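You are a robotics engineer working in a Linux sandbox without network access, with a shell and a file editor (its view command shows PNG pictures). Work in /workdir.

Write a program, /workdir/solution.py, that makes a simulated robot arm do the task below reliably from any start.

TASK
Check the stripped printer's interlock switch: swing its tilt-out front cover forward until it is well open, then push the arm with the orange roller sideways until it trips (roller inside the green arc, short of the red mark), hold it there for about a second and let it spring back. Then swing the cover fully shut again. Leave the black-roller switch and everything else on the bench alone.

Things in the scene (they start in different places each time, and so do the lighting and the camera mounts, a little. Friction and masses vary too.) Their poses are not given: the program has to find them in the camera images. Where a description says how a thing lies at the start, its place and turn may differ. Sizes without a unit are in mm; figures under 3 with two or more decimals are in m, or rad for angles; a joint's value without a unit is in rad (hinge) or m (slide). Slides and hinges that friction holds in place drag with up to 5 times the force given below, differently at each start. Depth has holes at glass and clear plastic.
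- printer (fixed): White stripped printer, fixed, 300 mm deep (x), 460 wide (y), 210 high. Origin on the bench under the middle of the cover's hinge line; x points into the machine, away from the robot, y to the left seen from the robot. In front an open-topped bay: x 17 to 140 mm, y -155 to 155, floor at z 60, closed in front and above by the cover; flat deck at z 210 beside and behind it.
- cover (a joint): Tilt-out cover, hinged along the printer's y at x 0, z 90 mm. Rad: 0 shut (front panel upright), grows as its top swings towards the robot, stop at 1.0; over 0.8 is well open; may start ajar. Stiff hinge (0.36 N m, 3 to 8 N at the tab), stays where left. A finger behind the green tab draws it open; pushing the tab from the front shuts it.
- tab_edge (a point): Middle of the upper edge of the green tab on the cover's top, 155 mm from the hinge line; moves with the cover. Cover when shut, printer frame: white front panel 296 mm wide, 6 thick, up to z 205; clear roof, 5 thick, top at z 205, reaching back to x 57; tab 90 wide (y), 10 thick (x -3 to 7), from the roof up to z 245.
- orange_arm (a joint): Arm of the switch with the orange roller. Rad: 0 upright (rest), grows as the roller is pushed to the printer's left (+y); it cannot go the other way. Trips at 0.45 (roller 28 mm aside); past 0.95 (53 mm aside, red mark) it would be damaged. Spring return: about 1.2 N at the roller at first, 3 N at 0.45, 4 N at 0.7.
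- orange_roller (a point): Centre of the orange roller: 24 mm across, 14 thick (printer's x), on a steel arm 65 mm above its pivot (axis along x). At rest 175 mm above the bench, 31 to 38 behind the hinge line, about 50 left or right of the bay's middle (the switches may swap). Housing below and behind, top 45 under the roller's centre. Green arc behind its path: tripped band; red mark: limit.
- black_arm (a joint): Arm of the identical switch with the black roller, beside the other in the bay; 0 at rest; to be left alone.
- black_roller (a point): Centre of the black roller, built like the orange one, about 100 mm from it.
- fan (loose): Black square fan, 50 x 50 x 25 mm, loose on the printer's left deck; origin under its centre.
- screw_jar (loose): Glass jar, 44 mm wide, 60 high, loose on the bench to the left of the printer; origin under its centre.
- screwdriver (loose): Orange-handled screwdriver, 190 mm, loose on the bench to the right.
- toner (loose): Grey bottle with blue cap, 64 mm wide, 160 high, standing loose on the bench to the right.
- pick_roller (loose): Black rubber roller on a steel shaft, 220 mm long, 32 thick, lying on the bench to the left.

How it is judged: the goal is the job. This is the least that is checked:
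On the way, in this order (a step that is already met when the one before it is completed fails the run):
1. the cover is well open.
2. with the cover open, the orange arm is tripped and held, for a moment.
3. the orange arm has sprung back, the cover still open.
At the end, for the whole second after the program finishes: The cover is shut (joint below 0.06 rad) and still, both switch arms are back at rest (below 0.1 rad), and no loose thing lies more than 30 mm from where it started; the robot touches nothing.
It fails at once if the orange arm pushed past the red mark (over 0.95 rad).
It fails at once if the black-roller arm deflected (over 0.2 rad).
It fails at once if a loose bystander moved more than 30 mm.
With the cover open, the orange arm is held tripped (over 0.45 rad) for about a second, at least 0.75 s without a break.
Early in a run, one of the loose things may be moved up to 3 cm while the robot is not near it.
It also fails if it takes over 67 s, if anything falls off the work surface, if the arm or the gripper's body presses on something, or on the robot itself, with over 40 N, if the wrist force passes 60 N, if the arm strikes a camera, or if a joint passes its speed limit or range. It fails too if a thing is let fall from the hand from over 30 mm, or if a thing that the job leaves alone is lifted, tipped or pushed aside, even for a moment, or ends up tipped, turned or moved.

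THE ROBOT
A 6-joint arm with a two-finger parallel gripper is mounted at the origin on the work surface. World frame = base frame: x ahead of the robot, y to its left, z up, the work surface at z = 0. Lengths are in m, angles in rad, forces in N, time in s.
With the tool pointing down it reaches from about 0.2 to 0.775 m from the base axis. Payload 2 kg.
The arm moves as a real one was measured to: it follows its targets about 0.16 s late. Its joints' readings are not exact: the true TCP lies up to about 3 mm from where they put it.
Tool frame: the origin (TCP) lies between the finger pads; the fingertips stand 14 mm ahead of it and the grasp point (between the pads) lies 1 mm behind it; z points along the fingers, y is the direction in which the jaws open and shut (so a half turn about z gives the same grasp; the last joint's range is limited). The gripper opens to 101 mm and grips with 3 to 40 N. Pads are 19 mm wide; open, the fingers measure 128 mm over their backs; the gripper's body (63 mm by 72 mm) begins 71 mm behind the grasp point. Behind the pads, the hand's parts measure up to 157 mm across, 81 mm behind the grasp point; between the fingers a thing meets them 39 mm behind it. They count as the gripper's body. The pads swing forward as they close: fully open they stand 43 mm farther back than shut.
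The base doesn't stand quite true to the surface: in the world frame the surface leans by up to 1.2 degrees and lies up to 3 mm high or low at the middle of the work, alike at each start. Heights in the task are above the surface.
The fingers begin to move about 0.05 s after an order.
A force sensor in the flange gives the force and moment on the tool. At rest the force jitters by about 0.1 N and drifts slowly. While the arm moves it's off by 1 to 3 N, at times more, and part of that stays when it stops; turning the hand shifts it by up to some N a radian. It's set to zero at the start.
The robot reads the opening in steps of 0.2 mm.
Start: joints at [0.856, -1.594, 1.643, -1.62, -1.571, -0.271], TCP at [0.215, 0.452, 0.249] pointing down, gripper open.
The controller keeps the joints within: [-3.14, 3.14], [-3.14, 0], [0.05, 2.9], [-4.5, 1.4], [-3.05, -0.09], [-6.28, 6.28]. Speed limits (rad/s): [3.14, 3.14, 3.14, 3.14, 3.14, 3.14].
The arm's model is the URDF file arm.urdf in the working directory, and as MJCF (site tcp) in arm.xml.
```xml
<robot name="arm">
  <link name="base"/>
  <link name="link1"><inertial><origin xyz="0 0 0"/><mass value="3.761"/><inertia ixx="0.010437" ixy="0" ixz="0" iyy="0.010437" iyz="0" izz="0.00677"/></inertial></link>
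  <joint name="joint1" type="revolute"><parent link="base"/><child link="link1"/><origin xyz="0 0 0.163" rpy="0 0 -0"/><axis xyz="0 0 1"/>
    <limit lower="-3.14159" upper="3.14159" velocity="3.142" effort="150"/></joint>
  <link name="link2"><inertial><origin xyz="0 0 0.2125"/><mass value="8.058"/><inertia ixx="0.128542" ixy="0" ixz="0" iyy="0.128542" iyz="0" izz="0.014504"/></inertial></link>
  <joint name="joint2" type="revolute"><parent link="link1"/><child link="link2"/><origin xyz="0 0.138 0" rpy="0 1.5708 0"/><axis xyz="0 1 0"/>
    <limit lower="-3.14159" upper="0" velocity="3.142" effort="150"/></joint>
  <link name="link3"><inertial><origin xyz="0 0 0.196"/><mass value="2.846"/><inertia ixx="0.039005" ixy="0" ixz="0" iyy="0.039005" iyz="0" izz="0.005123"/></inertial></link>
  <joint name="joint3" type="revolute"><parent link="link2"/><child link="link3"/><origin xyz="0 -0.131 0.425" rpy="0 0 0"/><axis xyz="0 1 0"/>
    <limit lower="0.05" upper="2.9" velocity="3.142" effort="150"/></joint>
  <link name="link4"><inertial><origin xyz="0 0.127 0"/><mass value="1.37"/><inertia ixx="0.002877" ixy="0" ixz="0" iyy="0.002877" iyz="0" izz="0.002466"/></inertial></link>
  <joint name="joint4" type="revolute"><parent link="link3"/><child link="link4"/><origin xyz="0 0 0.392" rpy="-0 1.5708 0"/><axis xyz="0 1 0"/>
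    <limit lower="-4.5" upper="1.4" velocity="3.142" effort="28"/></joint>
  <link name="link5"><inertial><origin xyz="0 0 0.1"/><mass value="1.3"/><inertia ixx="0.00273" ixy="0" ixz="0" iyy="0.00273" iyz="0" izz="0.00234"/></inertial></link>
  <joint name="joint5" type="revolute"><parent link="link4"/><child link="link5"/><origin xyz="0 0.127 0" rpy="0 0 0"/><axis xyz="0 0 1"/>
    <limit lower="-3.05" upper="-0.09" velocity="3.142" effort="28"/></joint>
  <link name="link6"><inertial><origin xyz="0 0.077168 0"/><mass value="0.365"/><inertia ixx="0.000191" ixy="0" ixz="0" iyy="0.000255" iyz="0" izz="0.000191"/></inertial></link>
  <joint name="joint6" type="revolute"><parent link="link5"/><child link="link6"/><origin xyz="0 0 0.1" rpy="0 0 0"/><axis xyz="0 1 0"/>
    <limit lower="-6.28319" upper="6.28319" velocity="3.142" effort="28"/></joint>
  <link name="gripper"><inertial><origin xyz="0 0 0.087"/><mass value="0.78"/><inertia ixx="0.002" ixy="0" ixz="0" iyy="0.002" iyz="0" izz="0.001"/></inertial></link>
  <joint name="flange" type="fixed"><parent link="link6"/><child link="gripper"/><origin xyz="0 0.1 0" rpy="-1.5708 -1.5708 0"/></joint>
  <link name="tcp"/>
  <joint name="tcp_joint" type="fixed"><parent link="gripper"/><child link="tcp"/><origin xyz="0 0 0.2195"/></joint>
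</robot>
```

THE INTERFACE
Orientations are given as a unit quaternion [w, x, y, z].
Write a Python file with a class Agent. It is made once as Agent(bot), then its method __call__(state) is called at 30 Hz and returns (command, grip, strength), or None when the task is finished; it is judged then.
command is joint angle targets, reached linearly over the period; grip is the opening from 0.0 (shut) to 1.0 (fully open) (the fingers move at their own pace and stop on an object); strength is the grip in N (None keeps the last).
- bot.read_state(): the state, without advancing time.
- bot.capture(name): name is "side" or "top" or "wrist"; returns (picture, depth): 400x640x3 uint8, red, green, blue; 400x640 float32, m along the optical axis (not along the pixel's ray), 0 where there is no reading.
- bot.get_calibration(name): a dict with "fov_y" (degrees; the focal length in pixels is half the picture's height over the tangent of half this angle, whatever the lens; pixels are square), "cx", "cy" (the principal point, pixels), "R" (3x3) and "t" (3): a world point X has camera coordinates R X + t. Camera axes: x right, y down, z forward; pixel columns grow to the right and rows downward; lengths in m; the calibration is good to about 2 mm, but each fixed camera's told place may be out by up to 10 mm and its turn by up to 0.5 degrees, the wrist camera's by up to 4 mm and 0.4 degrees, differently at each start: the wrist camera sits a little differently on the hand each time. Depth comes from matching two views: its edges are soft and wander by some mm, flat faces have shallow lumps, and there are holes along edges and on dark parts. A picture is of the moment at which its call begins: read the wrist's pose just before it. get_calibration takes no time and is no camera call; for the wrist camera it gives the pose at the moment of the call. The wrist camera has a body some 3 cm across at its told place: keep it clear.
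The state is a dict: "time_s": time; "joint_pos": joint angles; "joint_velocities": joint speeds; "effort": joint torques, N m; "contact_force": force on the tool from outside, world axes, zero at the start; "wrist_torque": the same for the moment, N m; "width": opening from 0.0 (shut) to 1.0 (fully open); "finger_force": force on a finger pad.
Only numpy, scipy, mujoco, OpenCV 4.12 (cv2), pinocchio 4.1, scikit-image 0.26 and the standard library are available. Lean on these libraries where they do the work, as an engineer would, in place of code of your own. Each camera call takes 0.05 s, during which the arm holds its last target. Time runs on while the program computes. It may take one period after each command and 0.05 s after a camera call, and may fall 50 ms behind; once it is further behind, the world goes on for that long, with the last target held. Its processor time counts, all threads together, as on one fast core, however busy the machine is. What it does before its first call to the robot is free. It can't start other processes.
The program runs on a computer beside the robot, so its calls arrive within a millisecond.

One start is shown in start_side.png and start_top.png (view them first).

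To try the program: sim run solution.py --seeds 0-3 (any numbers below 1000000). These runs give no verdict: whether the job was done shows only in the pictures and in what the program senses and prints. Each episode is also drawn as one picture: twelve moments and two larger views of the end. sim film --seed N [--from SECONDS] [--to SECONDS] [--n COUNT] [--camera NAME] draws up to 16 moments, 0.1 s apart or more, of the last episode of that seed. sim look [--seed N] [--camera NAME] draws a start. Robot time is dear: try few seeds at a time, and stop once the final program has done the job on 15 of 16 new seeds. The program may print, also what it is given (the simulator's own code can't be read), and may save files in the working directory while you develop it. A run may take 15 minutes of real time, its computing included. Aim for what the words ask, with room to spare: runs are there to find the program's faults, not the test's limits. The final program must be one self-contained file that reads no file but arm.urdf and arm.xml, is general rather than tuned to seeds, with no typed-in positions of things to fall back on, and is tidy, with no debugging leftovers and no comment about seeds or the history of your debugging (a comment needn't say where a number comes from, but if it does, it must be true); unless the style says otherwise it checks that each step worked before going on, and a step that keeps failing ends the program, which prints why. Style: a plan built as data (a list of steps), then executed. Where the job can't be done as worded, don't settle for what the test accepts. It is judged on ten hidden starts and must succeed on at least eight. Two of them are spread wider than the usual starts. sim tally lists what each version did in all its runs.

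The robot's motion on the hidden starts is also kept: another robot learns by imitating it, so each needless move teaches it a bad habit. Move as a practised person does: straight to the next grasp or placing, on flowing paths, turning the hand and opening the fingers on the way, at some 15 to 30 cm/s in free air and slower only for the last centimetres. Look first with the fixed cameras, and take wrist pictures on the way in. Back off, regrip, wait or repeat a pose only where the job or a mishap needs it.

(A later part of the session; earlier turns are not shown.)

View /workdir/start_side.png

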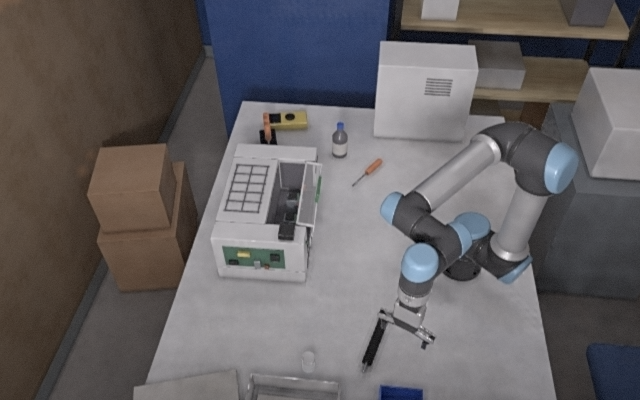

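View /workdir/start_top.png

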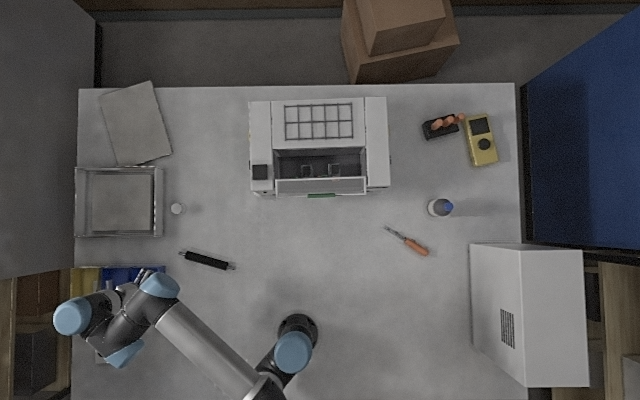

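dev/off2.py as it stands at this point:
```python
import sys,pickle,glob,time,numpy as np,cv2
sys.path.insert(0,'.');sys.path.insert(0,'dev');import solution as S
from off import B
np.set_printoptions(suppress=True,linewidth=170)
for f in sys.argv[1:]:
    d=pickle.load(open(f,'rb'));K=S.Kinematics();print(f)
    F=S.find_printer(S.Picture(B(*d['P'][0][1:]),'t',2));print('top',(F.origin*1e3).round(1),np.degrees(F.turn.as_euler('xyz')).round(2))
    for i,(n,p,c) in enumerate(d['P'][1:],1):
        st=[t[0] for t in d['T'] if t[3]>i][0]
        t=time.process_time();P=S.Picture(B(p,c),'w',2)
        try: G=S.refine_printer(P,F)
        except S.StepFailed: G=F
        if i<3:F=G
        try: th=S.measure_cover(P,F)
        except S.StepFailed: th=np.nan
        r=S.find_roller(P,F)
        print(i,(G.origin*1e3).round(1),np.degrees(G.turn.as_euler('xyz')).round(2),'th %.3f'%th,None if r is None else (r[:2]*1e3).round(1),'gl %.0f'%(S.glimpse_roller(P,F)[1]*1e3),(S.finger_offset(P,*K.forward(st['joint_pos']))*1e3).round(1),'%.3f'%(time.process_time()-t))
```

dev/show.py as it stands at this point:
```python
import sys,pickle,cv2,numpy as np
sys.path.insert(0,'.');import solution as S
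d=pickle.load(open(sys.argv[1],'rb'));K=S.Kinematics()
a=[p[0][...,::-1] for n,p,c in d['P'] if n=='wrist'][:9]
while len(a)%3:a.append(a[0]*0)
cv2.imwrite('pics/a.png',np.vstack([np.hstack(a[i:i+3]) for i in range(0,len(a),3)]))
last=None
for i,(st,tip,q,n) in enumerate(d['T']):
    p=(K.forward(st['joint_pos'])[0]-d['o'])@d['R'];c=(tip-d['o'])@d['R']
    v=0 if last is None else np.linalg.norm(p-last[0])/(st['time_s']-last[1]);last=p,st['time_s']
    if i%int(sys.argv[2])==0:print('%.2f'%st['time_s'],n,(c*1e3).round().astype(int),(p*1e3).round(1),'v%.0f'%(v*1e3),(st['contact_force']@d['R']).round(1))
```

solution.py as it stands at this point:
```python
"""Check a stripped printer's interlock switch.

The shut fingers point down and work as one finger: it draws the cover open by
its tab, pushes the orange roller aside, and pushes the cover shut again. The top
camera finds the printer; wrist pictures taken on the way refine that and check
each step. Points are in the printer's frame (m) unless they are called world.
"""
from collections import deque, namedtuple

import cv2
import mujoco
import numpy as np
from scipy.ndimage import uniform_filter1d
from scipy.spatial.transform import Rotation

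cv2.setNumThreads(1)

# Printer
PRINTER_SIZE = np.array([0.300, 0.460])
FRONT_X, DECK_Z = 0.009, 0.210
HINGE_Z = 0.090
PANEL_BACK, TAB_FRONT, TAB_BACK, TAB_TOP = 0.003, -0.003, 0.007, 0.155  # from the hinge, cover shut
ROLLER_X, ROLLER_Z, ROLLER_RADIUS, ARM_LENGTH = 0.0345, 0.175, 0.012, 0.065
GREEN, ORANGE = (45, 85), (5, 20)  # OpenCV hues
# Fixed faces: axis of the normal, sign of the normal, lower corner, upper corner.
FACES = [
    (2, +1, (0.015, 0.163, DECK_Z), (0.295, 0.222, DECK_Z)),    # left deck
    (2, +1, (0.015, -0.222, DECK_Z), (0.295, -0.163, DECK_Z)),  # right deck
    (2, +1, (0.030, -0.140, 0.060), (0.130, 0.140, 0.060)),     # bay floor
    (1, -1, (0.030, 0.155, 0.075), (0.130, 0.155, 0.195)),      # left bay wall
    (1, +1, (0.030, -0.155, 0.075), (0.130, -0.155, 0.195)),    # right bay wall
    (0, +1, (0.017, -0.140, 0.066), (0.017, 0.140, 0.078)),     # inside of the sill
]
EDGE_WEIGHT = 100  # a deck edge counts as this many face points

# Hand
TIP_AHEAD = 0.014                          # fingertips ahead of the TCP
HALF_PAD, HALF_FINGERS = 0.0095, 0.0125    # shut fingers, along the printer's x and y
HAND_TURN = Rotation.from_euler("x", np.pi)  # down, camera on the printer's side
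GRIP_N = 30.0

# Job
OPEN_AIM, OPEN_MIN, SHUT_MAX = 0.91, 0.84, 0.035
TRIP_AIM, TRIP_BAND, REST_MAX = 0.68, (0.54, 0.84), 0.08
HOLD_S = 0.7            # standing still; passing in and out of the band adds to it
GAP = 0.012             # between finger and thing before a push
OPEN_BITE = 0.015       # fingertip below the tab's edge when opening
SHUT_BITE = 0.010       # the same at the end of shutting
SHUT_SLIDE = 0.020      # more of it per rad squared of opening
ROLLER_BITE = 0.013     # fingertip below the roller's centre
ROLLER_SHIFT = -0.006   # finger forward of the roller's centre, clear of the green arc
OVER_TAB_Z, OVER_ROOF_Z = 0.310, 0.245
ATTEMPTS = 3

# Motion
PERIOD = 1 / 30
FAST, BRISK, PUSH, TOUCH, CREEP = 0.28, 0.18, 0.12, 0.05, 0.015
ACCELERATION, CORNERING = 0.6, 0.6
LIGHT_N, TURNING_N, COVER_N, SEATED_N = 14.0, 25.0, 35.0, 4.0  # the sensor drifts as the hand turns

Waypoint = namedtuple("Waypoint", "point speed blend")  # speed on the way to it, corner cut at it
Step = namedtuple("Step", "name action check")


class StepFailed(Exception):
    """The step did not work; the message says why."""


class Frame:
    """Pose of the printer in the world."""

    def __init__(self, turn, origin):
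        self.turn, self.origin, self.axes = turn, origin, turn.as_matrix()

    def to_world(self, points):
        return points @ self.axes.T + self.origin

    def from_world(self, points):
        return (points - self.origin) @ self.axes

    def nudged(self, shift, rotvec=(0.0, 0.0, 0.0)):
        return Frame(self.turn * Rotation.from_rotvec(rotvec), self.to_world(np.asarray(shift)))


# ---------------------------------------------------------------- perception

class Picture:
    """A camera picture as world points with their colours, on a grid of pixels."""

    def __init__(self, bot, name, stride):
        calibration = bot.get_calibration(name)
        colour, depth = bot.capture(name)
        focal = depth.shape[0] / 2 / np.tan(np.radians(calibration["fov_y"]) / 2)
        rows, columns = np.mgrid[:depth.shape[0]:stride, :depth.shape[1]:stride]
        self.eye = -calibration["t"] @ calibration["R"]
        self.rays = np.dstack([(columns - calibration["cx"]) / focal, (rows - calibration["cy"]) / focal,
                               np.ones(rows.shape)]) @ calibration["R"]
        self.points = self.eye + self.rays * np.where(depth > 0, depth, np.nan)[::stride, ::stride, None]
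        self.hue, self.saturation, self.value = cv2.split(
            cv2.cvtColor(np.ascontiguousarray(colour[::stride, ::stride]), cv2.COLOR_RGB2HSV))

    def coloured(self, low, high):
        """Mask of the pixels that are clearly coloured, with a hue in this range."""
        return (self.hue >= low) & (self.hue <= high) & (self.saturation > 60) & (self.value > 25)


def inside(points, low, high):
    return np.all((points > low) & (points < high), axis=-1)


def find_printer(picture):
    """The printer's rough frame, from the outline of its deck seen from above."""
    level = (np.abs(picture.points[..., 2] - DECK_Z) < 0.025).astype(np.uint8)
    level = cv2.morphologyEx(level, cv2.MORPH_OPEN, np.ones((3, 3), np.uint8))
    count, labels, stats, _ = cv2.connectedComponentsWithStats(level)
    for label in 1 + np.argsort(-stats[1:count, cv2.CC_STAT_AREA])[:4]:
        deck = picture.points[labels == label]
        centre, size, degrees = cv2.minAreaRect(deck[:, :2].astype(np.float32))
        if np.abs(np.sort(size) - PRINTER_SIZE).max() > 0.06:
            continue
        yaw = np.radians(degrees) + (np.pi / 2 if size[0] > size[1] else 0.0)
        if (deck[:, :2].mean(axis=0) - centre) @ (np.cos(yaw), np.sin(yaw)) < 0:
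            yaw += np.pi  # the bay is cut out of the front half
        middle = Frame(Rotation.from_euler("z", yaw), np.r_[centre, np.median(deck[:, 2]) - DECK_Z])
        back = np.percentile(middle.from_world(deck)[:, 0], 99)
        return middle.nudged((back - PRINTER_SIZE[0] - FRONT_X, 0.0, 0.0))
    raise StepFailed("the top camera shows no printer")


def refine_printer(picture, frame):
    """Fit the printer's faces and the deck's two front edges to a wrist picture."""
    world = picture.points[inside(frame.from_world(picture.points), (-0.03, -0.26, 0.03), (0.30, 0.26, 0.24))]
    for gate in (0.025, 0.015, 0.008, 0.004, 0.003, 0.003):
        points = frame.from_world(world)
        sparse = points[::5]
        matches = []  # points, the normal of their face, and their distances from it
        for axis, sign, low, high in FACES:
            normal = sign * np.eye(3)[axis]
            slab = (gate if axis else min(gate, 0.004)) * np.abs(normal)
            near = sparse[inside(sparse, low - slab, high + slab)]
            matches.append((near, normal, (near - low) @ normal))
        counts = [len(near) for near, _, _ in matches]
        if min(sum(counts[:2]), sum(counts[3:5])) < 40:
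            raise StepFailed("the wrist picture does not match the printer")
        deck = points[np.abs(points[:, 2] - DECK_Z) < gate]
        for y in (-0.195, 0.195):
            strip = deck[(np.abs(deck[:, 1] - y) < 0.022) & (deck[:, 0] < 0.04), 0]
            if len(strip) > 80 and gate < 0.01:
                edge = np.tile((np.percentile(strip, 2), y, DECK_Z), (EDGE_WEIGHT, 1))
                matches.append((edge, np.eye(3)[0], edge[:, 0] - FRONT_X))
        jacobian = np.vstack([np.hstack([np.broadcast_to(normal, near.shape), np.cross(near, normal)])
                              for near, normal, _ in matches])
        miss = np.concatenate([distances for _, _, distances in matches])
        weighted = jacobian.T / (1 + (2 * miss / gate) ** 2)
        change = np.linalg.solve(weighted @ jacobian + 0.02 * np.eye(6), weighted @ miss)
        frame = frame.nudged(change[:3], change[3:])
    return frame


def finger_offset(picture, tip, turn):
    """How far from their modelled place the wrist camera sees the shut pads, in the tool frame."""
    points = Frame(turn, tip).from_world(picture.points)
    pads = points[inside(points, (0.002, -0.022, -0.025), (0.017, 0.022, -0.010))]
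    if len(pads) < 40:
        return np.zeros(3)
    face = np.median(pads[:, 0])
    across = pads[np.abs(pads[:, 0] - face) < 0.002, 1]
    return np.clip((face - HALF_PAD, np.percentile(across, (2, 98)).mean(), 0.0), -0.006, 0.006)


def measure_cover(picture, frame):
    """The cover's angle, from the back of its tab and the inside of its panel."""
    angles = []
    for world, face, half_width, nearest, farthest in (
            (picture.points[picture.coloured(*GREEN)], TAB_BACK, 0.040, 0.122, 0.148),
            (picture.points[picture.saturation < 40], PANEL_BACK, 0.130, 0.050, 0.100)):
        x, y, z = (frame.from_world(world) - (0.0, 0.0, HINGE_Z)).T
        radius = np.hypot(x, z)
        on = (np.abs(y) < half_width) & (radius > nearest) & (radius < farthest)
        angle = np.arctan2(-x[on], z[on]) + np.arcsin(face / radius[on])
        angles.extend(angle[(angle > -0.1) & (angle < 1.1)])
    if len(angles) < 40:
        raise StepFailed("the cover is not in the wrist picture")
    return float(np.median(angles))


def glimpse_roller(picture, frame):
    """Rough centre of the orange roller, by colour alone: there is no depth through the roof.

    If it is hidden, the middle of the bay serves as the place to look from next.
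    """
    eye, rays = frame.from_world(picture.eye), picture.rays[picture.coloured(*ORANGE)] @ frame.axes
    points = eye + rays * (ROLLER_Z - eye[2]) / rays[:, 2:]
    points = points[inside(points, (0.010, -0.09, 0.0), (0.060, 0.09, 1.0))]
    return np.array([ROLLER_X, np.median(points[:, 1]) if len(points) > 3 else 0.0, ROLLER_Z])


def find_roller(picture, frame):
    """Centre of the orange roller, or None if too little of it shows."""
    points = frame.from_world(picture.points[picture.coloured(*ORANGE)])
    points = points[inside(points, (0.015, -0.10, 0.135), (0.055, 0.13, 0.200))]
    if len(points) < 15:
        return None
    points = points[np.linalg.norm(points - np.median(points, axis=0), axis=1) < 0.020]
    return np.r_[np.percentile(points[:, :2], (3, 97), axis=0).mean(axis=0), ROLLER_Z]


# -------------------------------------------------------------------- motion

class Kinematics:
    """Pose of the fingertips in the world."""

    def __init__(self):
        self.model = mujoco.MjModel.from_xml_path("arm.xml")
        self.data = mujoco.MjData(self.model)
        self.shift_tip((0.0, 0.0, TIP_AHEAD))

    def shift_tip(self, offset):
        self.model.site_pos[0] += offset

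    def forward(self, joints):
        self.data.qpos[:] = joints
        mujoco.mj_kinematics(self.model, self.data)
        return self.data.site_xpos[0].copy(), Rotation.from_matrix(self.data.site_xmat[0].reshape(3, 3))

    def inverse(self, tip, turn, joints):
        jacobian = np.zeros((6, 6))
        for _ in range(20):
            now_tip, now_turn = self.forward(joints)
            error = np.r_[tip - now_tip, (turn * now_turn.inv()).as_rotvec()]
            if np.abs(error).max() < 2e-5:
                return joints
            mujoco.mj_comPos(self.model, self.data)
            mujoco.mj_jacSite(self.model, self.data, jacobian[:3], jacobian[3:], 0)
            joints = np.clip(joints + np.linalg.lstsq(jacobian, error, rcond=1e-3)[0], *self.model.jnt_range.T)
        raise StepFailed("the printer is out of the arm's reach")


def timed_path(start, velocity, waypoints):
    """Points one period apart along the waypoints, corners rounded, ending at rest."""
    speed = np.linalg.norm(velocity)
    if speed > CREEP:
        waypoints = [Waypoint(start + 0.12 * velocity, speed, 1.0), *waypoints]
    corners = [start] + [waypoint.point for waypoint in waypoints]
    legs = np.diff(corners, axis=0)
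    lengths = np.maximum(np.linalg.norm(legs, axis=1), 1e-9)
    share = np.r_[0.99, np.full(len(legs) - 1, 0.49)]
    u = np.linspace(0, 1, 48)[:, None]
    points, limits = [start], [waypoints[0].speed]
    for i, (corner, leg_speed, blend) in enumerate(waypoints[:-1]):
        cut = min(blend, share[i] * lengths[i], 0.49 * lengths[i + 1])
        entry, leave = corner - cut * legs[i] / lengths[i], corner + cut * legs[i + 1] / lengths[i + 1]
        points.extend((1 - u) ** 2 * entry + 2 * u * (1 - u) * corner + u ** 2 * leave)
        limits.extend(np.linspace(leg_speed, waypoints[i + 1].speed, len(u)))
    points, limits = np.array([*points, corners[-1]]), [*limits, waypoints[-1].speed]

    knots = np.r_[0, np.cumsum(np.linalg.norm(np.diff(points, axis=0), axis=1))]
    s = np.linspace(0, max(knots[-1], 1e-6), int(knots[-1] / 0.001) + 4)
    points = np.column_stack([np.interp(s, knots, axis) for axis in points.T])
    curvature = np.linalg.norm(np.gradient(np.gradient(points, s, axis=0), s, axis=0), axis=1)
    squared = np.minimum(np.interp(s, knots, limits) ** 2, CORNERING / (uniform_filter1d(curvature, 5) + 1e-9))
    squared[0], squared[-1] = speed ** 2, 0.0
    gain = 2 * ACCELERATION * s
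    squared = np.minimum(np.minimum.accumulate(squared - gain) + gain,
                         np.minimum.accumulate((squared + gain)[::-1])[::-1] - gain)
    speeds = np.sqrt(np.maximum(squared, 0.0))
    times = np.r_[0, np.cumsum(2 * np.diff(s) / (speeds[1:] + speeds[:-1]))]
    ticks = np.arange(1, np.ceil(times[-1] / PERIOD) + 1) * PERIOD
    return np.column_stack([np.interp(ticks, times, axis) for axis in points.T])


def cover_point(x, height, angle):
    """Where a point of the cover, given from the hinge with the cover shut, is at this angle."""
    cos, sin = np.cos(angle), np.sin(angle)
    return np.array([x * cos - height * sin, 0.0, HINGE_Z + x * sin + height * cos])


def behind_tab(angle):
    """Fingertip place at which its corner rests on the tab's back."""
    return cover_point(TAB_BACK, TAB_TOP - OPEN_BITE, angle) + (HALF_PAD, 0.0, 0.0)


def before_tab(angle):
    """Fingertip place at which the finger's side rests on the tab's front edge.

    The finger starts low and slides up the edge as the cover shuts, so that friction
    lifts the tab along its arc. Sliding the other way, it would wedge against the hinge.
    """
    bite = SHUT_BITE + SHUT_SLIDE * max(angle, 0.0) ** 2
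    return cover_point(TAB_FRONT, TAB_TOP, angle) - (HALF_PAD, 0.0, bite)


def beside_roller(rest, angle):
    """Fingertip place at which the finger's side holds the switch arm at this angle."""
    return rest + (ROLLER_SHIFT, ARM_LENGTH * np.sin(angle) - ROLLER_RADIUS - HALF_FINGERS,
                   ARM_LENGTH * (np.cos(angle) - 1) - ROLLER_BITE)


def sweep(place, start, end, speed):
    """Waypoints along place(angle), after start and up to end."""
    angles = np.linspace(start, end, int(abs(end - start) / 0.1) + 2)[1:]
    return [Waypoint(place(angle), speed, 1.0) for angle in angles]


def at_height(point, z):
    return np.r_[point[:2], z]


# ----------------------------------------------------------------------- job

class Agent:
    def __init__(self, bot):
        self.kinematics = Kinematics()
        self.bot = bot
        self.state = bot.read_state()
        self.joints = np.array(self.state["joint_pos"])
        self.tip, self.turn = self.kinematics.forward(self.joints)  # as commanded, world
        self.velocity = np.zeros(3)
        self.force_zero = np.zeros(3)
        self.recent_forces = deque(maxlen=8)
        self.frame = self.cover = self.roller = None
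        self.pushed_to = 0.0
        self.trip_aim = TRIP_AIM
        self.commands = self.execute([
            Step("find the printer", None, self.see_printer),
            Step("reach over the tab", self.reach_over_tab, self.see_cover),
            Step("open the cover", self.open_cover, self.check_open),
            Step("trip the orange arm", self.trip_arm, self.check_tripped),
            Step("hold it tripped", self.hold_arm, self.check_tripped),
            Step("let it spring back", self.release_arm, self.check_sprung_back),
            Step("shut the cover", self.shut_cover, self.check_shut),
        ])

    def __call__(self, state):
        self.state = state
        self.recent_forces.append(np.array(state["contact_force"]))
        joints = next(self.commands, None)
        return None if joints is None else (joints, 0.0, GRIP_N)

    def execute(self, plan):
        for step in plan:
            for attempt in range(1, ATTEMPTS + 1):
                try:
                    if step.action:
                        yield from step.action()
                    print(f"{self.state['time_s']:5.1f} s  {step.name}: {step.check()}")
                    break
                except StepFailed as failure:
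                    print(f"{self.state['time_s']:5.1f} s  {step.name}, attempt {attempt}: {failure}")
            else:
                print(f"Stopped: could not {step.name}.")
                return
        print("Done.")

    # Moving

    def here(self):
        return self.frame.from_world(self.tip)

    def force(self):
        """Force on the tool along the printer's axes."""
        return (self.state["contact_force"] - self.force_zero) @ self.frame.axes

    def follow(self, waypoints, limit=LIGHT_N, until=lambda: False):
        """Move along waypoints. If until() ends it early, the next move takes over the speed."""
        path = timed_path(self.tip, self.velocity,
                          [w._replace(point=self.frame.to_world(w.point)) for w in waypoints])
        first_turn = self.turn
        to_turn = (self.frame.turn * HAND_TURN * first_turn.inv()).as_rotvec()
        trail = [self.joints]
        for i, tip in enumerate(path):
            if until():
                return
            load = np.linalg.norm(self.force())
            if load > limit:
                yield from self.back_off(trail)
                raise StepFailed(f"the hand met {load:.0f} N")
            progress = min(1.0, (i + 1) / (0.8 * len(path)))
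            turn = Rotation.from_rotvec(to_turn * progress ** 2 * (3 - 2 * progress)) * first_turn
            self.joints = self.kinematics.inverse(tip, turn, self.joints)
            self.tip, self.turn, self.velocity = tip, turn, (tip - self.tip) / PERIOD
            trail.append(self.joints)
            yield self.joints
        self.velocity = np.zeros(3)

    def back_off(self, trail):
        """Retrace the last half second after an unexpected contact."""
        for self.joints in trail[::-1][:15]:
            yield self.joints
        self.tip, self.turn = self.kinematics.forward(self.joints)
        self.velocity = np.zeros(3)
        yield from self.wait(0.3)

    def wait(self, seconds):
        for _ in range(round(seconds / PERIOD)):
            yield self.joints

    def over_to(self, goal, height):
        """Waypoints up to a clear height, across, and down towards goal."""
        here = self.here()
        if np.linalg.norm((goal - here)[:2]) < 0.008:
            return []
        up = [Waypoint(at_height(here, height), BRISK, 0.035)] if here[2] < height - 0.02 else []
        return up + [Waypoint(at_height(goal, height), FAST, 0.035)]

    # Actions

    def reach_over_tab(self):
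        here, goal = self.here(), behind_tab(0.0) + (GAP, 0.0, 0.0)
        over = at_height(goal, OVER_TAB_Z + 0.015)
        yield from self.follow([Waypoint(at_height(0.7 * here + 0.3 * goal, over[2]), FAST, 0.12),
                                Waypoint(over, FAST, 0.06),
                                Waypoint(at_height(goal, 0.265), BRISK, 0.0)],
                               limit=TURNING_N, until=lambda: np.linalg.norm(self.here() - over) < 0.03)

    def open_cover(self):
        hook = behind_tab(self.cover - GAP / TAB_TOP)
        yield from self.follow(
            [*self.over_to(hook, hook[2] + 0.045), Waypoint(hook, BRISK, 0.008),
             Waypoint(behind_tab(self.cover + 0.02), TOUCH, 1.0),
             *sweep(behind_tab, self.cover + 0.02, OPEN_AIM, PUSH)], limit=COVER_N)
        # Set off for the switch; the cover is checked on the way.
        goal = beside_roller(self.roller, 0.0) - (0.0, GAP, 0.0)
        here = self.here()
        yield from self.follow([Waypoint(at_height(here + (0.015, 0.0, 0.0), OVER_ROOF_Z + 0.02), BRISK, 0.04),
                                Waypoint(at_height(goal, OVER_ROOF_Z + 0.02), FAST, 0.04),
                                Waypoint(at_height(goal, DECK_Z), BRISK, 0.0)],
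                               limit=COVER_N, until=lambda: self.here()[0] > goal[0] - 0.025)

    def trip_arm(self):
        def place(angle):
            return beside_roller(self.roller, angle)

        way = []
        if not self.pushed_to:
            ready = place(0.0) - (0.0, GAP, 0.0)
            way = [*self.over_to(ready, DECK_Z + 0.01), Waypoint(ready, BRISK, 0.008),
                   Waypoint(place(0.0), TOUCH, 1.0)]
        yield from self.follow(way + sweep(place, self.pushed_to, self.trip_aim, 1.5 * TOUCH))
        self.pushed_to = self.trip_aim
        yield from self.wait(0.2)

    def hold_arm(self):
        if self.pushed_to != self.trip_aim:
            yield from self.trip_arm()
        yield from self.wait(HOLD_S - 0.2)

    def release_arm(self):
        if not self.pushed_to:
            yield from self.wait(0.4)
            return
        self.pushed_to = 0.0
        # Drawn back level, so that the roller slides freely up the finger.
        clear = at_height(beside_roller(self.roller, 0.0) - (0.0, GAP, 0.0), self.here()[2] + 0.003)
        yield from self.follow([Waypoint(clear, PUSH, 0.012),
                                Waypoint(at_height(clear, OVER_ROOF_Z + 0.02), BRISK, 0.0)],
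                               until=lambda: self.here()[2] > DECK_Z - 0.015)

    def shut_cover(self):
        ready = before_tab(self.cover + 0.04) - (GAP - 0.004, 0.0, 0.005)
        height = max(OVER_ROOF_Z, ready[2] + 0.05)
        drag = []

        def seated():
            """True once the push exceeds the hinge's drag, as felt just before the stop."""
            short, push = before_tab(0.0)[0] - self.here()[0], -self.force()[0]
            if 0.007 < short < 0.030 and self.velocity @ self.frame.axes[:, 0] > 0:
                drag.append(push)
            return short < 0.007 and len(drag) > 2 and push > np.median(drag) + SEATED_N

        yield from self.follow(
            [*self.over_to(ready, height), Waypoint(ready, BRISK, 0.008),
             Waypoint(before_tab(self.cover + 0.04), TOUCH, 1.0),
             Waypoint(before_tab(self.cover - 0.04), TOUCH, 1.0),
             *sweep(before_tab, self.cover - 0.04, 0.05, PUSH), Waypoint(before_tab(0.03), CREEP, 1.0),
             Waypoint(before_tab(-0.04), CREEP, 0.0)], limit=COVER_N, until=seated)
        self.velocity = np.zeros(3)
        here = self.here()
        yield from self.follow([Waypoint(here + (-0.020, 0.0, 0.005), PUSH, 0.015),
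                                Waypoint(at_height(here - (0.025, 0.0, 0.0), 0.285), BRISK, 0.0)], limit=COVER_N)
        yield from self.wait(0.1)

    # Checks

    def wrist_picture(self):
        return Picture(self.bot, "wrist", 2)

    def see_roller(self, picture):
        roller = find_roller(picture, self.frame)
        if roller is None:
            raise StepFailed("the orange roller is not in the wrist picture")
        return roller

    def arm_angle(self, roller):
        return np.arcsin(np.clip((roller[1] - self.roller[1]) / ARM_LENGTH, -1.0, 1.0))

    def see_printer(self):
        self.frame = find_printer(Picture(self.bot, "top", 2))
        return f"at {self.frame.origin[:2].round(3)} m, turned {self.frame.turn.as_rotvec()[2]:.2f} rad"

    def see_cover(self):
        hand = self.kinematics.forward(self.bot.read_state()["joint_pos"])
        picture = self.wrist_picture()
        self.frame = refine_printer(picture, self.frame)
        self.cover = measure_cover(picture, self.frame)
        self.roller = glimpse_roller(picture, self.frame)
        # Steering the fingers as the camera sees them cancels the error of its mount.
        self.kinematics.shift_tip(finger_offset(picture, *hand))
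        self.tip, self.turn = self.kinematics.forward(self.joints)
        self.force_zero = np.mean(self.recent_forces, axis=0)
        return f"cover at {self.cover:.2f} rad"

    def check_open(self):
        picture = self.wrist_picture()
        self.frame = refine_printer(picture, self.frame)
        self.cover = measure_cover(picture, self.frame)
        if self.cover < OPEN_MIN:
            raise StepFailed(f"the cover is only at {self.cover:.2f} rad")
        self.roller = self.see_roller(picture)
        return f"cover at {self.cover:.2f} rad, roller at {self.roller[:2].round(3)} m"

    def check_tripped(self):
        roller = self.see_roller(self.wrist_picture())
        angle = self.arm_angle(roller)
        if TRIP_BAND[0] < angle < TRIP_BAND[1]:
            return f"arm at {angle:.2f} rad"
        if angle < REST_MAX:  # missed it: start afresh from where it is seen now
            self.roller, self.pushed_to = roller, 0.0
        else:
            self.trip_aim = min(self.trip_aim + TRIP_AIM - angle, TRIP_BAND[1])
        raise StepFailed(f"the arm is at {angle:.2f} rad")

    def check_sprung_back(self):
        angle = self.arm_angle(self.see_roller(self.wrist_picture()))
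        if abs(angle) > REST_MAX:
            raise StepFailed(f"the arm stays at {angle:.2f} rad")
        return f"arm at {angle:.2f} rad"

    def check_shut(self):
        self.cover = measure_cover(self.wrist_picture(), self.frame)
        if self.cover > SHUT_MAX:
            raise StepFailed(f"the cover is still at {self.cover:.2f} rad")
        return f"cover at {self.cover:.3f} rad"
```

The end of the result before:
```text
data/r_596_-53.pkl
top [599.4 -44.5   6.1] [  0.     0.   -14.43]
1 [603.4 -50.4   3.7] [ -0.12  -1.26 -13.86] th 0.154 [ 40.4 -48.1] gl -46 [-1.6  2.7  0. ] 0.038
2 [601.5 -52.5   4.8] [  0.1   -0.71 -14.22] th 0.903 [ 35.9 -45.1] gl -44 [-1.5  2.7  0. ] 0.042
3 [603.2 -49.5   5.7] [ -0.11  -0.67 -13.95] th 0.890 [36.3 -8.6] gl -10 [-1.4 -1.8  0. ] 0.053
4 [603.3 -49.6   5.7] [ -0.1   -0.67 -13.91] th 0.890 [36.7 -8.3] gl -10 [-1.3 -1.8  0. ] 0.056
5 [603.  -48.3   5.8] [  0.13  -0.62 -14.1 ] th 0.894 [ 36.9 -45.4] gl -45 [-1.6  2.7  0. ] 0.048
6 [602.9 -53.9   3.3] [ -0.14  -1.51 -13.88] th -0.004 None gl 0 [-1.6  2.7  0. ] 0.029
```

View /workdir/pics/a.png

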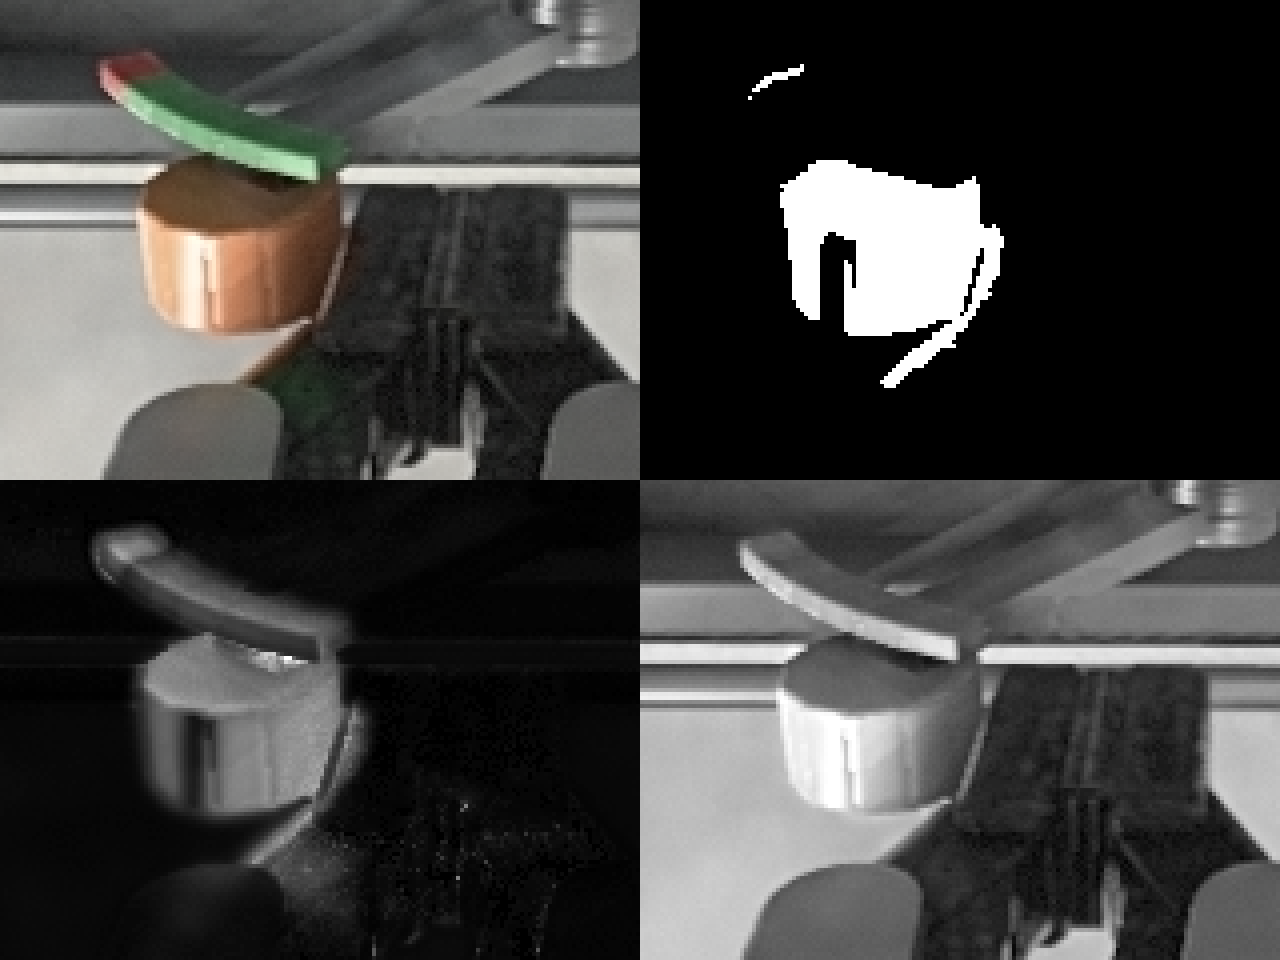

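```bash
cd /workdir; python - <<'E'
s=open('solution.py').read()
s=s.replace('''    points = frame.from_world(picture.points[picture.coloured(*ORANGE)])
''','''    orange = without_slivers(picture.coloured(*ORANGE))  # it is mirrored in the finger's side
    points = frame.from_world(picture.points[orange > 0])
''')
s=s.replace('''    level = (np.abs(picture.points[..., 2] - DECK_Z) < 0.025).astype(np.uint8)
    level = cv2.morphologyEx(level, cv2.MORPH_OPEN, np.ones((3, 3), np.uint8))
''','''    level = without_slivers(np.abs(picture.points[..., 2] - DECK_Z) < 0.025)
''')
s=s.replace('''def find_printer(''','''def without_slivers(mask):
    return cv2.morphologyEx(mask.astype(np.uint8), cv2.MORPH_OPEN, np.ones((3, 3), np.uint8))


def find_printer(''')
open('solution.py','w').write(s)
E
python dev/off2.py data/r_*; rm data/r_*
cat solution.py dev/tail.py > dev/run.py; sim run dev/run.py --seeds 0-3;python dev/off2.py data/r_*; python dev/show.py $(ls data/r_60*|head -1) 3 | tail -n +27
```

```text
data/r_596_-53.pkl
top [599.4 -44.5   6.1] [  0.     0.   -14.43]
1 [603.4 -50.4   3.7] [ -0.12  -1.26 -13.86] th 0.154 [ 40.4 -48.1] gl -46 [-1.6  2.7  0. ] 0.034
2 [601.5 -52.5   4.8] [  0.1   -0.71 -14.22] th 0.903 [ 35.9 -45.1] gl -44 [-1.5  2.7  0. ] 0.036
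3 [603.2 -49.5   5.7] [ -0.11  -0.67 -13.95] th 0.890 [36.6 -7.3] gl -10 [-1.4 -1.8  0. ] 0.049
4 [603.3 -49.6   5.7] [ -0.1   -0.67 -13.91] th 0.890 [36.8 -7. ] gl -10 [-1.3 -1.8  0. ] 0.048
5 [603.  -48.3   5.8] [  0.13  -0.62 -14.1 ] th 0.894 [ 36.8 -45.4] gl -45 [-1.6  2.7  0. ] 0.050
6 [602.9 -53.9   3.3] [ -0.14  -1.51 -13.88] th -0.004 None gl 0 [-1.6  2.7  0. ] 0.029
seed 0: ran (15.55 s)
  peaks (forces smoothed over 0.04 s; joint_speed as a share of its limit): {'wrist_N': 18.8, 'joint_speed': 0.23}
  printed:
      0.0 s  find the printer: at [ 0.599 -0.044] m, turned -0.25 rad
      2.6 s  reach over the tab: cover at 0.16 rad
      5.7 s  open the cover: cover at 0.89 rad, roller at [ 0.036 -0.044] m
      7.7 s  trip the orange arm: arm at 0.67 rad
      8.2 s  hold it tripped: arm at 0.68 rad
      9.1 s  let it spring back: arm at -0.02 rad
     14.2 s  shut the cover: cover at -0.004 rad
    Done.
    /workdir/data/r_601_-52.pkl
seed 1: ran (15.28 s)
  peaks (forces smoothed over 0.04 s; joint_speed as a share of its limit): {'wrist_N': 17.13, 'joint_speed': 0.22}
  printed:
      0.0 s  find the printer: at [ 0.515 -0.016] m, turned 0.39 rad
      2.3 s  reach over the tab: cover at 0.09 rad
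      5.4 s  open the cover: cover at 0.90 rad, roller at [ 0.036 -0.055] m
      7.4 s  trip the orange arm: arm at 0.67 rad
      7.9 s  hold it tripped: arm at 0.67 rad
      8.8 s  let it spring back: arm at -0.01 rad
     13.9 s  shut the cover: cover at -0.001 rad
    Done.
    /workdir/data/r_527_-25.pkl
seed 2: ran (15.68 s)
  peaks (forces smoothed over 0.04 s; joint_speed as a share of its limit): {'wrist_N': 16.83, 'joint_speed': 0.21}
  printed:
      0.0 s  find the printer: at [ 0.55 -0.06] m, turned -0.72 rad
      2.6 s  reach over the tab: cover at 0.10 rad
      5.7 s  open the cover: cover at 0.90 rad, roller at [ 0.035 -0.046] m
      7.8 s  trip the orange arm: arm at 0.68 rad
      8.3 s  hold it tripped: arm at 0.69 rad
      9.2 s  let it spring back: arm at 0.00 rad
     14.3 s  shut the cover: cover at -0.005 rad
    Done.
    /workdir/data/r_543_-72.pkl
seed 3: ran (15.42 s)
  peaks (forces smoothed over 0.04 s; joint_speed as a share of its limit): {'wrist_N': 20.06, 'joint_speed': 0.2}
  printed:
      0.0 s  find the printer: at [ 0.541 -0.025] m, turned -0.24 rad
      2.4 s  reach over the tab: cover at 0.13 rad
      5.6 s  open the cover: cover at 0.89 rad, roller at [ 0.037 -0.052] m
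      7.5 s  trip the orange arm: arm at 0.68 rad
      8.0 s  hold it tripped: arm at 0.69 rad
      8.9 s  let it spring back: arm at -0.01 rad
     14.1 s  shut the cover: cover at -0.005 rad
    Done.
    /workdir/data/r_549_-23.pkl
seed 0 drawn, picture: /workdir/pics/film_14_0.png
seed 1 drawn, picture: /workdir/pics/film_14_1.png
seed 2 drawn, picture: /workdir/pics/film_14_2.png
seed 3 drawn, picture: /workdir/pics/film_14_3.png
4 run
data/r_527_-25.pkl
top [515.4 -15.9   0.9] [ 0.    0.   22.35]
1 [527.8 -23.8   1.1] [-0.78 -0.63 21.79] th 0.095 None gl -59 [-1.5 -1.   0. ] 0.035
2 [527.6 -25.1   1.8] [-0.51 -0.34 21.64] th 0.895 [ 35.8 -54.8] gl -54 [-1.4 -1.2  0. ] 0.033
3 [527.1 -21.9   2.8] [-0.62 -0.35 21.68] th 0.879 [ 37.1 -14.6] gl -16 [-1.4 -4.9  0. ] 0.052
4 [527.1 -22.2   2.8] [-0.65 -0.35 21.76] th 0.879 [ 37.2 -14.3] gl -16 [-1.2 -5.1  0. ] 0.061
5 [526.7 -21.3   3.3] [-0.46 -0.15 21.67] th 0.880 [ 36.7 -55.4] gl -53 [-1.4 -1.2  0. ] 0.047
6 [527.9 -26.2   0.7] [-0.69 -0.83 21.91] th -0.001 None gl 0 [-1.4 -1.2  0. ] 0.028
data/r_543_-72.pkl
top [549.5 -59.7   6.6] [  0.     0.   -41.39]
1 [548.5 -71.8   2.8] [ -0.26  -1.9  -41.62] th 0.100 None gl 2 [-2.1  2.9  0. ] 0.029
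2 [543.8 -72.8   3.7] [  0.1   -1.08 -41.8 ] th 0.897 [ 34.7 -46.1] gl -46 [-2.3  2.4  0. ] 0.030
3 [543.8 -72.8   3.7] [  0.1   -1.08 -41.8 ] th 0.895 [35.3 -5.1] gl -8 [-2.1 -3.   0. ] 0.020
4 [543.8 -72.8   3.7] [  0.1   -1.08 -41.8 ] th 0.896 [35.3 -4.8] gl -8 [-2.  -3.2  0. ] 0.025
5 [548.8 -67.3   3.5] [  0.18  -0.78 -41.75] th 0.902 [ 35.1 -45.9] gl -45 [-2.2  2.6  0. ] 0.051
6 [546.3 -76.1   2. ] [ -0.2   -2.37 -41.89] th -0.005 None gl 0 [-2.1  2.7  0. ] 0.031
data/r_549_-23.pkl
top [541.4 -24.7   5.5] [  0.     0.   -13.51]
1 [552.7 -20.7   3.4] [ -0.28  -1.47 -14.62] th 0.127 None gl -57 [1.  2.1 0. ] 0.032
2 [549.6 -23.6   4.6] [  0.08  -0.76 -14.9 ] th 0.890 [ 37.2 -52.3] gl -51 [0.9 1.8 0. ] 0.037
3 [552.  -19.4   4.9] [ -0.18  -0.88 -14.56] th 0.878 [ 37.8 -11.5] gl -13 [ 1.  -3.7  0. ] 0.053
4 [551.9 -19.4   5.1] [ -0.19  -0.77 -14.51] th 0.878 [ 38.  -10.8] gl -13 [ 1.  -3.3  0. ] 0.057
5 [551.8 -18.6   5.2] [  0.11  -0.61 -14.56] th 0.882 [ 38.2 -52.8] gl -51 [1.1 1.7 0. ] 0.060
6 [552.3 -25.6   2.7] [ -0.28  -1.94 -14.56] th -0.005 None gl -50 [1.1 2.  0. ] 0.035
data/r_601_-52.pkl
top [599.4 -44.5   6.1] [  0.     0.   -14.43]
1 [603.  -50.3   3.9] [ -0.11  -1.1  -13.93] th 0.156 [ 40.4 -47.5] gl -46 [-1.6  2.6  0. ] 0.042
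2 [601.3 -52.5   4.9] [  0.13  -0.69 -14.21] th 0.891 [ 35.7 -44.4] gl -44 [-1.6  2.5  0. ] 0.047
3 [601.3 -52.5   4.9] [  0.13  -0.69 -14.21] th 0.879 [37. -4.] gl -7 [-1.4 -3.   0. ] 0.023
4 [601.3 -52.5   4.9] [  0.13  -0.69 -14.21] th 0.879 [36.6 -3.7] gl -7 [-1.5 -3.   0. ] 0.025
5 [603.1 -48.3   5.8] [  0.15  -0.61 -14.13] th 0.881 [ 36.9 -45.6] gl -45 [-1.6  2.6  0. ] 0.049
6 [603.4 -53.8   3.3] [ -0.14  -1.53 -14.12] th -0.004 None gl -45 [-1.5  2.8  0. ] 0.027
2.70 2 [ 13  16 325] [ -4.2  32.6 326.2] v218 [ 9.6 -6.7 -1. ]
2.80 2 [ 18  10 320] [  6.6  24.3 325.5] v122 [ 9.2 -6.3 -0.5]
2.90 2 [ 18   7 311] [ 14.3  17.7 323. ] v96 [ 9.5 -6.5  0.3]
3.00 2 [ 13   6 297] [ 18.   12.9 317. ] v87 [ 9.1 -7.1  0.4]
3.10 2 [  7   4 276] [ 17.2   9.9 306.9] v123 [ 9.3 -5.7  0.7]
3.20 2 [  5   4 256] [ 13.2   8.1 291.6] v179 [ 8.3 -6.7  0.5]
3.30 2 [  5   4 241] [  9.3   7.  272.3] v200 [ 8.4 -6.5 -0.7]
3.40 2 [  4   4 232] [  7.4   6.4 254.4] v168 [ 8.  -6.6 -0.1]
3.50 2 [ -1   3 229] [  6.4   6.2 241. ] v117 [ 8.9 -5.7 -0.9]
3.60 2 [ -7   3 228] [  3.9   6.2 233. ] v72 [ 8.5 -6.4 -1.2]
3.70 2 [-16   3 227] [ -0.7   6.1 229.6] v57 [ 9.  -6.2 -0.3]
3.80 2 [-28   3 224] [ -6.8   6.1 228.4] v73 [16.2 -6.1  3. ]
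3.90 2 [-39   3 220] [-16.5   6.  226.6] v107 [15.4 -6.2  3.7]
4.00 2 [-50   3 215] [-27.5   5.9 223.7] v116 [13.8 -5.6  4.5]
4.10 2 [-61   3 210] [-38.7   5.8 219.9] v119 [14.3 -6.6  5. ]
4.20 2 [-71   3 203] [-49.6   5.7 215.1] v120 [13.8 -6.6  6.3]
4.30 2 [-81   3 196] [-60.1   5.6 209.3] v120 [12.9 -6.7  6.5]
4.40 2 [-89   3 188] [-70.1   5.5 202.7] v120 [11.3 -6.7  6.9]
4.50 2 [-95   3 182] [-79.5   5.4 195.2] v120 [10.9 -7.   7.6]
4.60 2 [-97   3 180] [-87.5   5.4 187.9] v99 [10.3 -6.8  6.9]
4.70 2 [-96   3 183] [-92.2   5.3 183.2] v50 [11.1 -7.2  5.4]
4.80 2 [-95   3 192] [-93.7   5.3 182.3] v9 [15.3 -7.   0.3]
4.90 2 [-92   3 206] [-94.3   5.5 185.9] v56 [ 8.6 -6.2 -1.1]
5.00 2 [-89   3 224] [-92.7   5.6 195.8] v121 [ 8.6 -6.4 -1. ]
5.10 2 [-84   2 241] [-90.    5.6 210.5] v161 [ 7.6 -6.3 -1.2]
5.20 2 [-76  -3 253] [-86.2   5.1 227.3] v174 [ 8.4 -6.5 -0.8]
5.30 2 [-66 -10 261] [-80.3   2.8 242.4] v158 [ 8.8 -5.6 -0.4]
5.40 2 [-51 -20 264] [-71.9  -2.  253.5] v147 [ 7.6 -5.5 -0.6]
5.50 2 [-31 -35 264] [-60.1  -9.7 260.2] v166 [ 7.5 -6.1  0.1]
5.60 2 [-10 -50 264] [-44.3 -21.1 263.1] v215 [ 7.5 -5.5  0.5]
5.70 2 [  6 -63 264] [-25.  -35.2 264.1] v245 [ 8.6 -6.3  0.2]
5.85 3 [ 17 -70 262] [-2.000e-01 -5.380e+01  2.641e+02] v153 [ 9.1 -6.4 -0.4]
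5.95 3 [ 23 -75 255] [ 10.1 -61.6 263.4] v125 [ 9.4 -6.1  0.5]
6.05 3 [ 27 -78 242] [ 18.8 -68.1 259.5] v111 [ 8.6 -6.3  0.7]
6.15 3 [ 29 -80 223] [ 24.7 -72.7 250.9] v123 [ 8.9 -6.1  1.1]
6.25 3 [ 30 -81 202] [ 28.4 -75.6 236.8] v167 [ 8.1 -6.4  0.9]
6.35 3 [ 30 -81 184] [ 30.4 -77.4 217.9] v197 [ 8.6 -6.5  0.7]
6.45 3 [ 30 -81 171] [ 31.2 -78.1 198.9] v185 [ 8.4 -5.9 -0.3]
6.55 3 [ 30 -80 164] [ 31.3 -78.2 182.6] v148 [ 8.  -6.9 -0.6]
6.65 3 [ 30 -74 162] [ 31.2 -77.8 171.1] v97 [ 9.  -6.5 -0.8]
6.75 3 [ 30 -69 162] [ 31.2 -75.1 164.9] v57 [ 8.6 -6.4 -0.2]
6.85 3 [ 30 -62 162] [ 31.2 -70.6 162.8] v50 [ 9.  -6.4 -0. ]
6.95 3 [ 30 -55 160] [ 31.4 -65.  162.1] v59 [ 8.  -8.4  2. ]
7.05 3 [ 30 -47 158] [ 31.4 -58.2 161.4] v71 [ 8.5 -8.8  2.1]
7.15 3 [ 30 -40 155] [ 31.5 -51.1 160. ] v73 [ 8.5 -8.4  2.6]
7.25 3 [ 30 -34 152] [ 31.5 -44.  157.8] v73 [ 8.5 -8.8  1.5]
7.35 3 [ 30 -29 148] [ 31.5 -37.2 154.8] v74 [ 8.9 -8.9  3. ]
7.45 3 [ 30 -28 148] [ 31.5 -31.2 151.3] v65 [ 8.9 -8.9  2.3]
7.55 3 [ 30 -28 148] [ 31.5 -27.6 149. ] v31 [ 8.9 -8.6  2.8]
7.65 4 [ 30 -28 148] [ 31.5 -26.4 148.2] v9 [ 8.7 -9.2  2.8]
7.80 4 [ 30 -28 148] [ 31.5 -26.  147.9] v1 [ 8.7 -8.8  2.7]
7.90 4 [ 30 -28 148] [ 31.5 -25.9 147.9] v1 [ 8.5 -8.9  2.7]
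8.00 4 [ 30 -28 148] [ 31.5 -25.9 147.9] v1 [ 8.6 -8.8  2.8]
8.10 4 [ 30 -28 148] [ 31.5 -25.9 147.9] v1 [ 8.8 -8.6  3. ]
8.20 5 [ 30 -29 148] [ 31.5 -25.9 147.9] v1 [ 8.8 -9.   2.8]
8.35 5 [ 30 -33 148] [ 31.5 -26.1 147.9] v5 [ 8.6 -9.1  3.1]
8.45 5 [ 30 -44 148] [ 31.5 -28.1 148. ] v33 [ 8.5 -8.2  3. ]
8.55 5 [ 30 -56 149] [ 31.5 -34.5 148.4] v80 [ 8.5 -8.   2. ]
8.65 5 [ 30 -68 150] [ 31.5 -44.5 148.9] v107 [ 8.8 -8.8  1.5]
8.75 5 [ 30 -77 152] [ 31.5 -55.8 149.6] v116 [ 8.8 -7.   2.6]
8.85 5 [ 30 -81 160] [ 31.3 -66.5 150.6] v99 [ 8.2 -7.2 -1.3]
8.95 5 [ 30 -81 172] [ 31.2 -73.6 154.6] v79 [ 7.7 -7.3 -0.9]
9.05 5 [ 30 -81 190] [ 31.2 -76.9 163.1] v105 [ 8.1 -7.1 -1.1]
9.20 6 [ 30 -81 208] [ 31.6 -78.1 184.3] v151 [ 8.9 -6.8  0.6]
9.30 6 [ 30 -81 225] [ 31.4 -78.3 196.6] v128 [ 8.7 -6.5 -1.3]
9.40 6 [ 29 -81 237] [ 31.5 -78.3 211.8] v159 [ 8.  -6.7  0.2]
9.50 6 [ 25 -79 243] [ 31.4 -78.2 226.4] v134 [ 8.6 -6.2 -0. ]
9.60 6 [ 16 -74 245] [ 29.3 -77.3 236.6] v92 [ 9.7 -6.8  0.9]
9.70 6 [  1 -67 245] [ 23.5 -74.7 242.1] v88 [ 9.5 -6.7  0. ]
9.80 6 [-19 -58 245] [ 13.1 -69.8 244.1] v135 [ 9.5 -6.3  0.2]
9.90 6 [-44 -47 245] [ -2.6 -62.4 244.8] v194 [ 8.7 -6.3 -0.2]
10.00 6 [-69 -35 245] [-23.3 -52.7 245.1] v246 [ 8.9 -5.8 -0.7]
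10.10 6 [-94 -23 245] [-47.2 -41.4 245.4] v270 [ 9.6 -6.2  0.3]
10.20 6 [-114  -14  245] [-71.9 -29.8 245.5] v271 [ 8.  -5.9 -0.8]
10.30 6 [-128   -7  242] [-94.6 -19.2 245.5] v238 [ 8.6 -6.4  0.6]
10.40 6 [-137   -3  234] [-113.   -10.6  244.3] v185 [ 7.9 -5.6  0.5]
10.50 6 [-142   -1  222] [-126.3   -4.5  239.8] v142 [ 8.4 -6.2  1.1]
10.60 6 [-144    0  205] [-135.    -0.5  231.3] v129 [ 8.9 -6.2  1. ]
10.70 6 [-144    0  187] [-139.5    1.6  218. ] v153 [ 9.1 -6.1  1.4]
10.80 6 [-144    0  169] [-141.1    2.3  201.4] v172 [ 8.2 -7.   0.3]
10.90 6 [-144    0  157] [-141.6    2.6  183.9] v174 [ 9.3 -6.3 -0.4]
11.00 6 [-143    0  150] [-141.9    2.6  168.4] v143 [ 8.9 -6.2 -1.1]
11.10 6 [-139    0  150] [-142.     2.6  157.4] v93 [ 8.5 -7.  -0.9]
11.20 6 [-136    0  154] [-140.4    2.7  152.2] v40 [ 7.9 -6.  -1. ]
11.30 6 [-133    0  158] [-137.2    2.7  152.2] v35 [ 8.  -6.6 -0.3]
11.40 6 [-130    0  162] [-133.8    2.6  154.8] v46 [ 8.4 -6.4 -0.3]
11.50 6 [-125    0  170] [-130.8    2.6  158.7] v52 [ 8.2 -6.2 -1.3]
11.60 6 [-118    0  179] [-127.7    2.7  163.8] v55 [ 1.8 -6.5 -6.1]
11.70 6 [-110    0  188] [-122.5    2.7  171.3] v104 [ 2.8 -6.4 -5.6]
11.80 6 [-102    0  197] [-115.5    2.7  180.2] v115 [ 3.2 -5.7 -5.4]
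11.90 6 [-93   0 205] [-107.7    2.7  189. ] v118 [ 3.8 -6.1 -5.6]
12.00 6 [-83   0 212] [-99.1   2.7 197.3] v120 [ 3.3 -6.3 -5.8]
12.10 6 [-73   0 218] [-90.    2.7 205. ] v120 [ 3.  -6.  -5.6]
12.20 6 [-62   0 224] [-80.3   2.8 212. ] v119 [ 3.1 -5.9 -4.7]
12.30 6 [-51   0 228] [-70.    2.8 218.1] v120 [ 2.5 -5.5 -5.7]
12.40 6 [-39   0 231] [-59.2   2.8 223.3] v120 [ 2.  -5.5 -6. ]
12.50 6 [-28   0 234] [-48.1   2.8 227.5] v119 [ 2.9 -4.9 -5.4]
12.60 6 [-20   0 235] [-36.6   2.8 230.7] v117 [ 3.  -4.6 -5.2]
12.70 6 [-18   0 235] [-26.7   2.9 232.6] v90 [ 3.  -5.2 -5.6]
12.80 6 [-16   0 235] [-20.6   2.9 233.4] v47 [ 2.8 -4.4 -5.8]
12.90 6 [-15   0 235] [-17.6   2.9 233.7] v25 [ 2.4 -5.  -5.7]
13.00 6 [-13   0 235] [-15.6   2.9 233.9] v18 [ 2.6 -5.2 -5.8]
13.10 6 [-12   0 235] [-14.    2.9 233.9] v16 [ 2.4 -4.6 -5.9]
13.20 6 [-10   0 235] [-12.4   2.9 234. ] v15 [ 2.2 -4.8 -5.2]
13.30 6 [ -9   0 235] [-10.9   2.9 234. ] v14 [ 2.2 -5.4 -5.9]
13.40 6 [-10   0 235] [ -9.9   2.9 234. ] v4 [-8.6 -5.4 -0. ]
13.50 6 [-16   0 237] [ -9.9   2.9 234.1] v3 [-8.8 -5.5 -2.2]
13.60 6 [-25   0 243] [-11.1   2.7 235.3] v33 [ 9.3 -6.5 -0.2]
13.70 6 [-30   0 253] [-17.4   2.6 238.9] v85 [ 8.9 -6.3 -0.8]
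13.80 6 [-31   0 268] [-23.7   2.7 245.9] v100 [ 8.2 -6.8 -0.2]
13.90 6 [-33   0 279] [-27.5   2.6 257.3] v130 [ 7.8 -6.6 -0.3]
14.00 6 [-33   0 284] [-29.5   2.6 269.9] v120 [ 8.7 -5.6  0.6]
14.10 6 [-33   0 285] [-30.7   2.6 278.9] v75 [ 8.2 -6.1  1.1]
14.20 7 [-33   0 285] [-31.3   2.7 283.2] v29 [ 8.6 -6.2  0. ]
```

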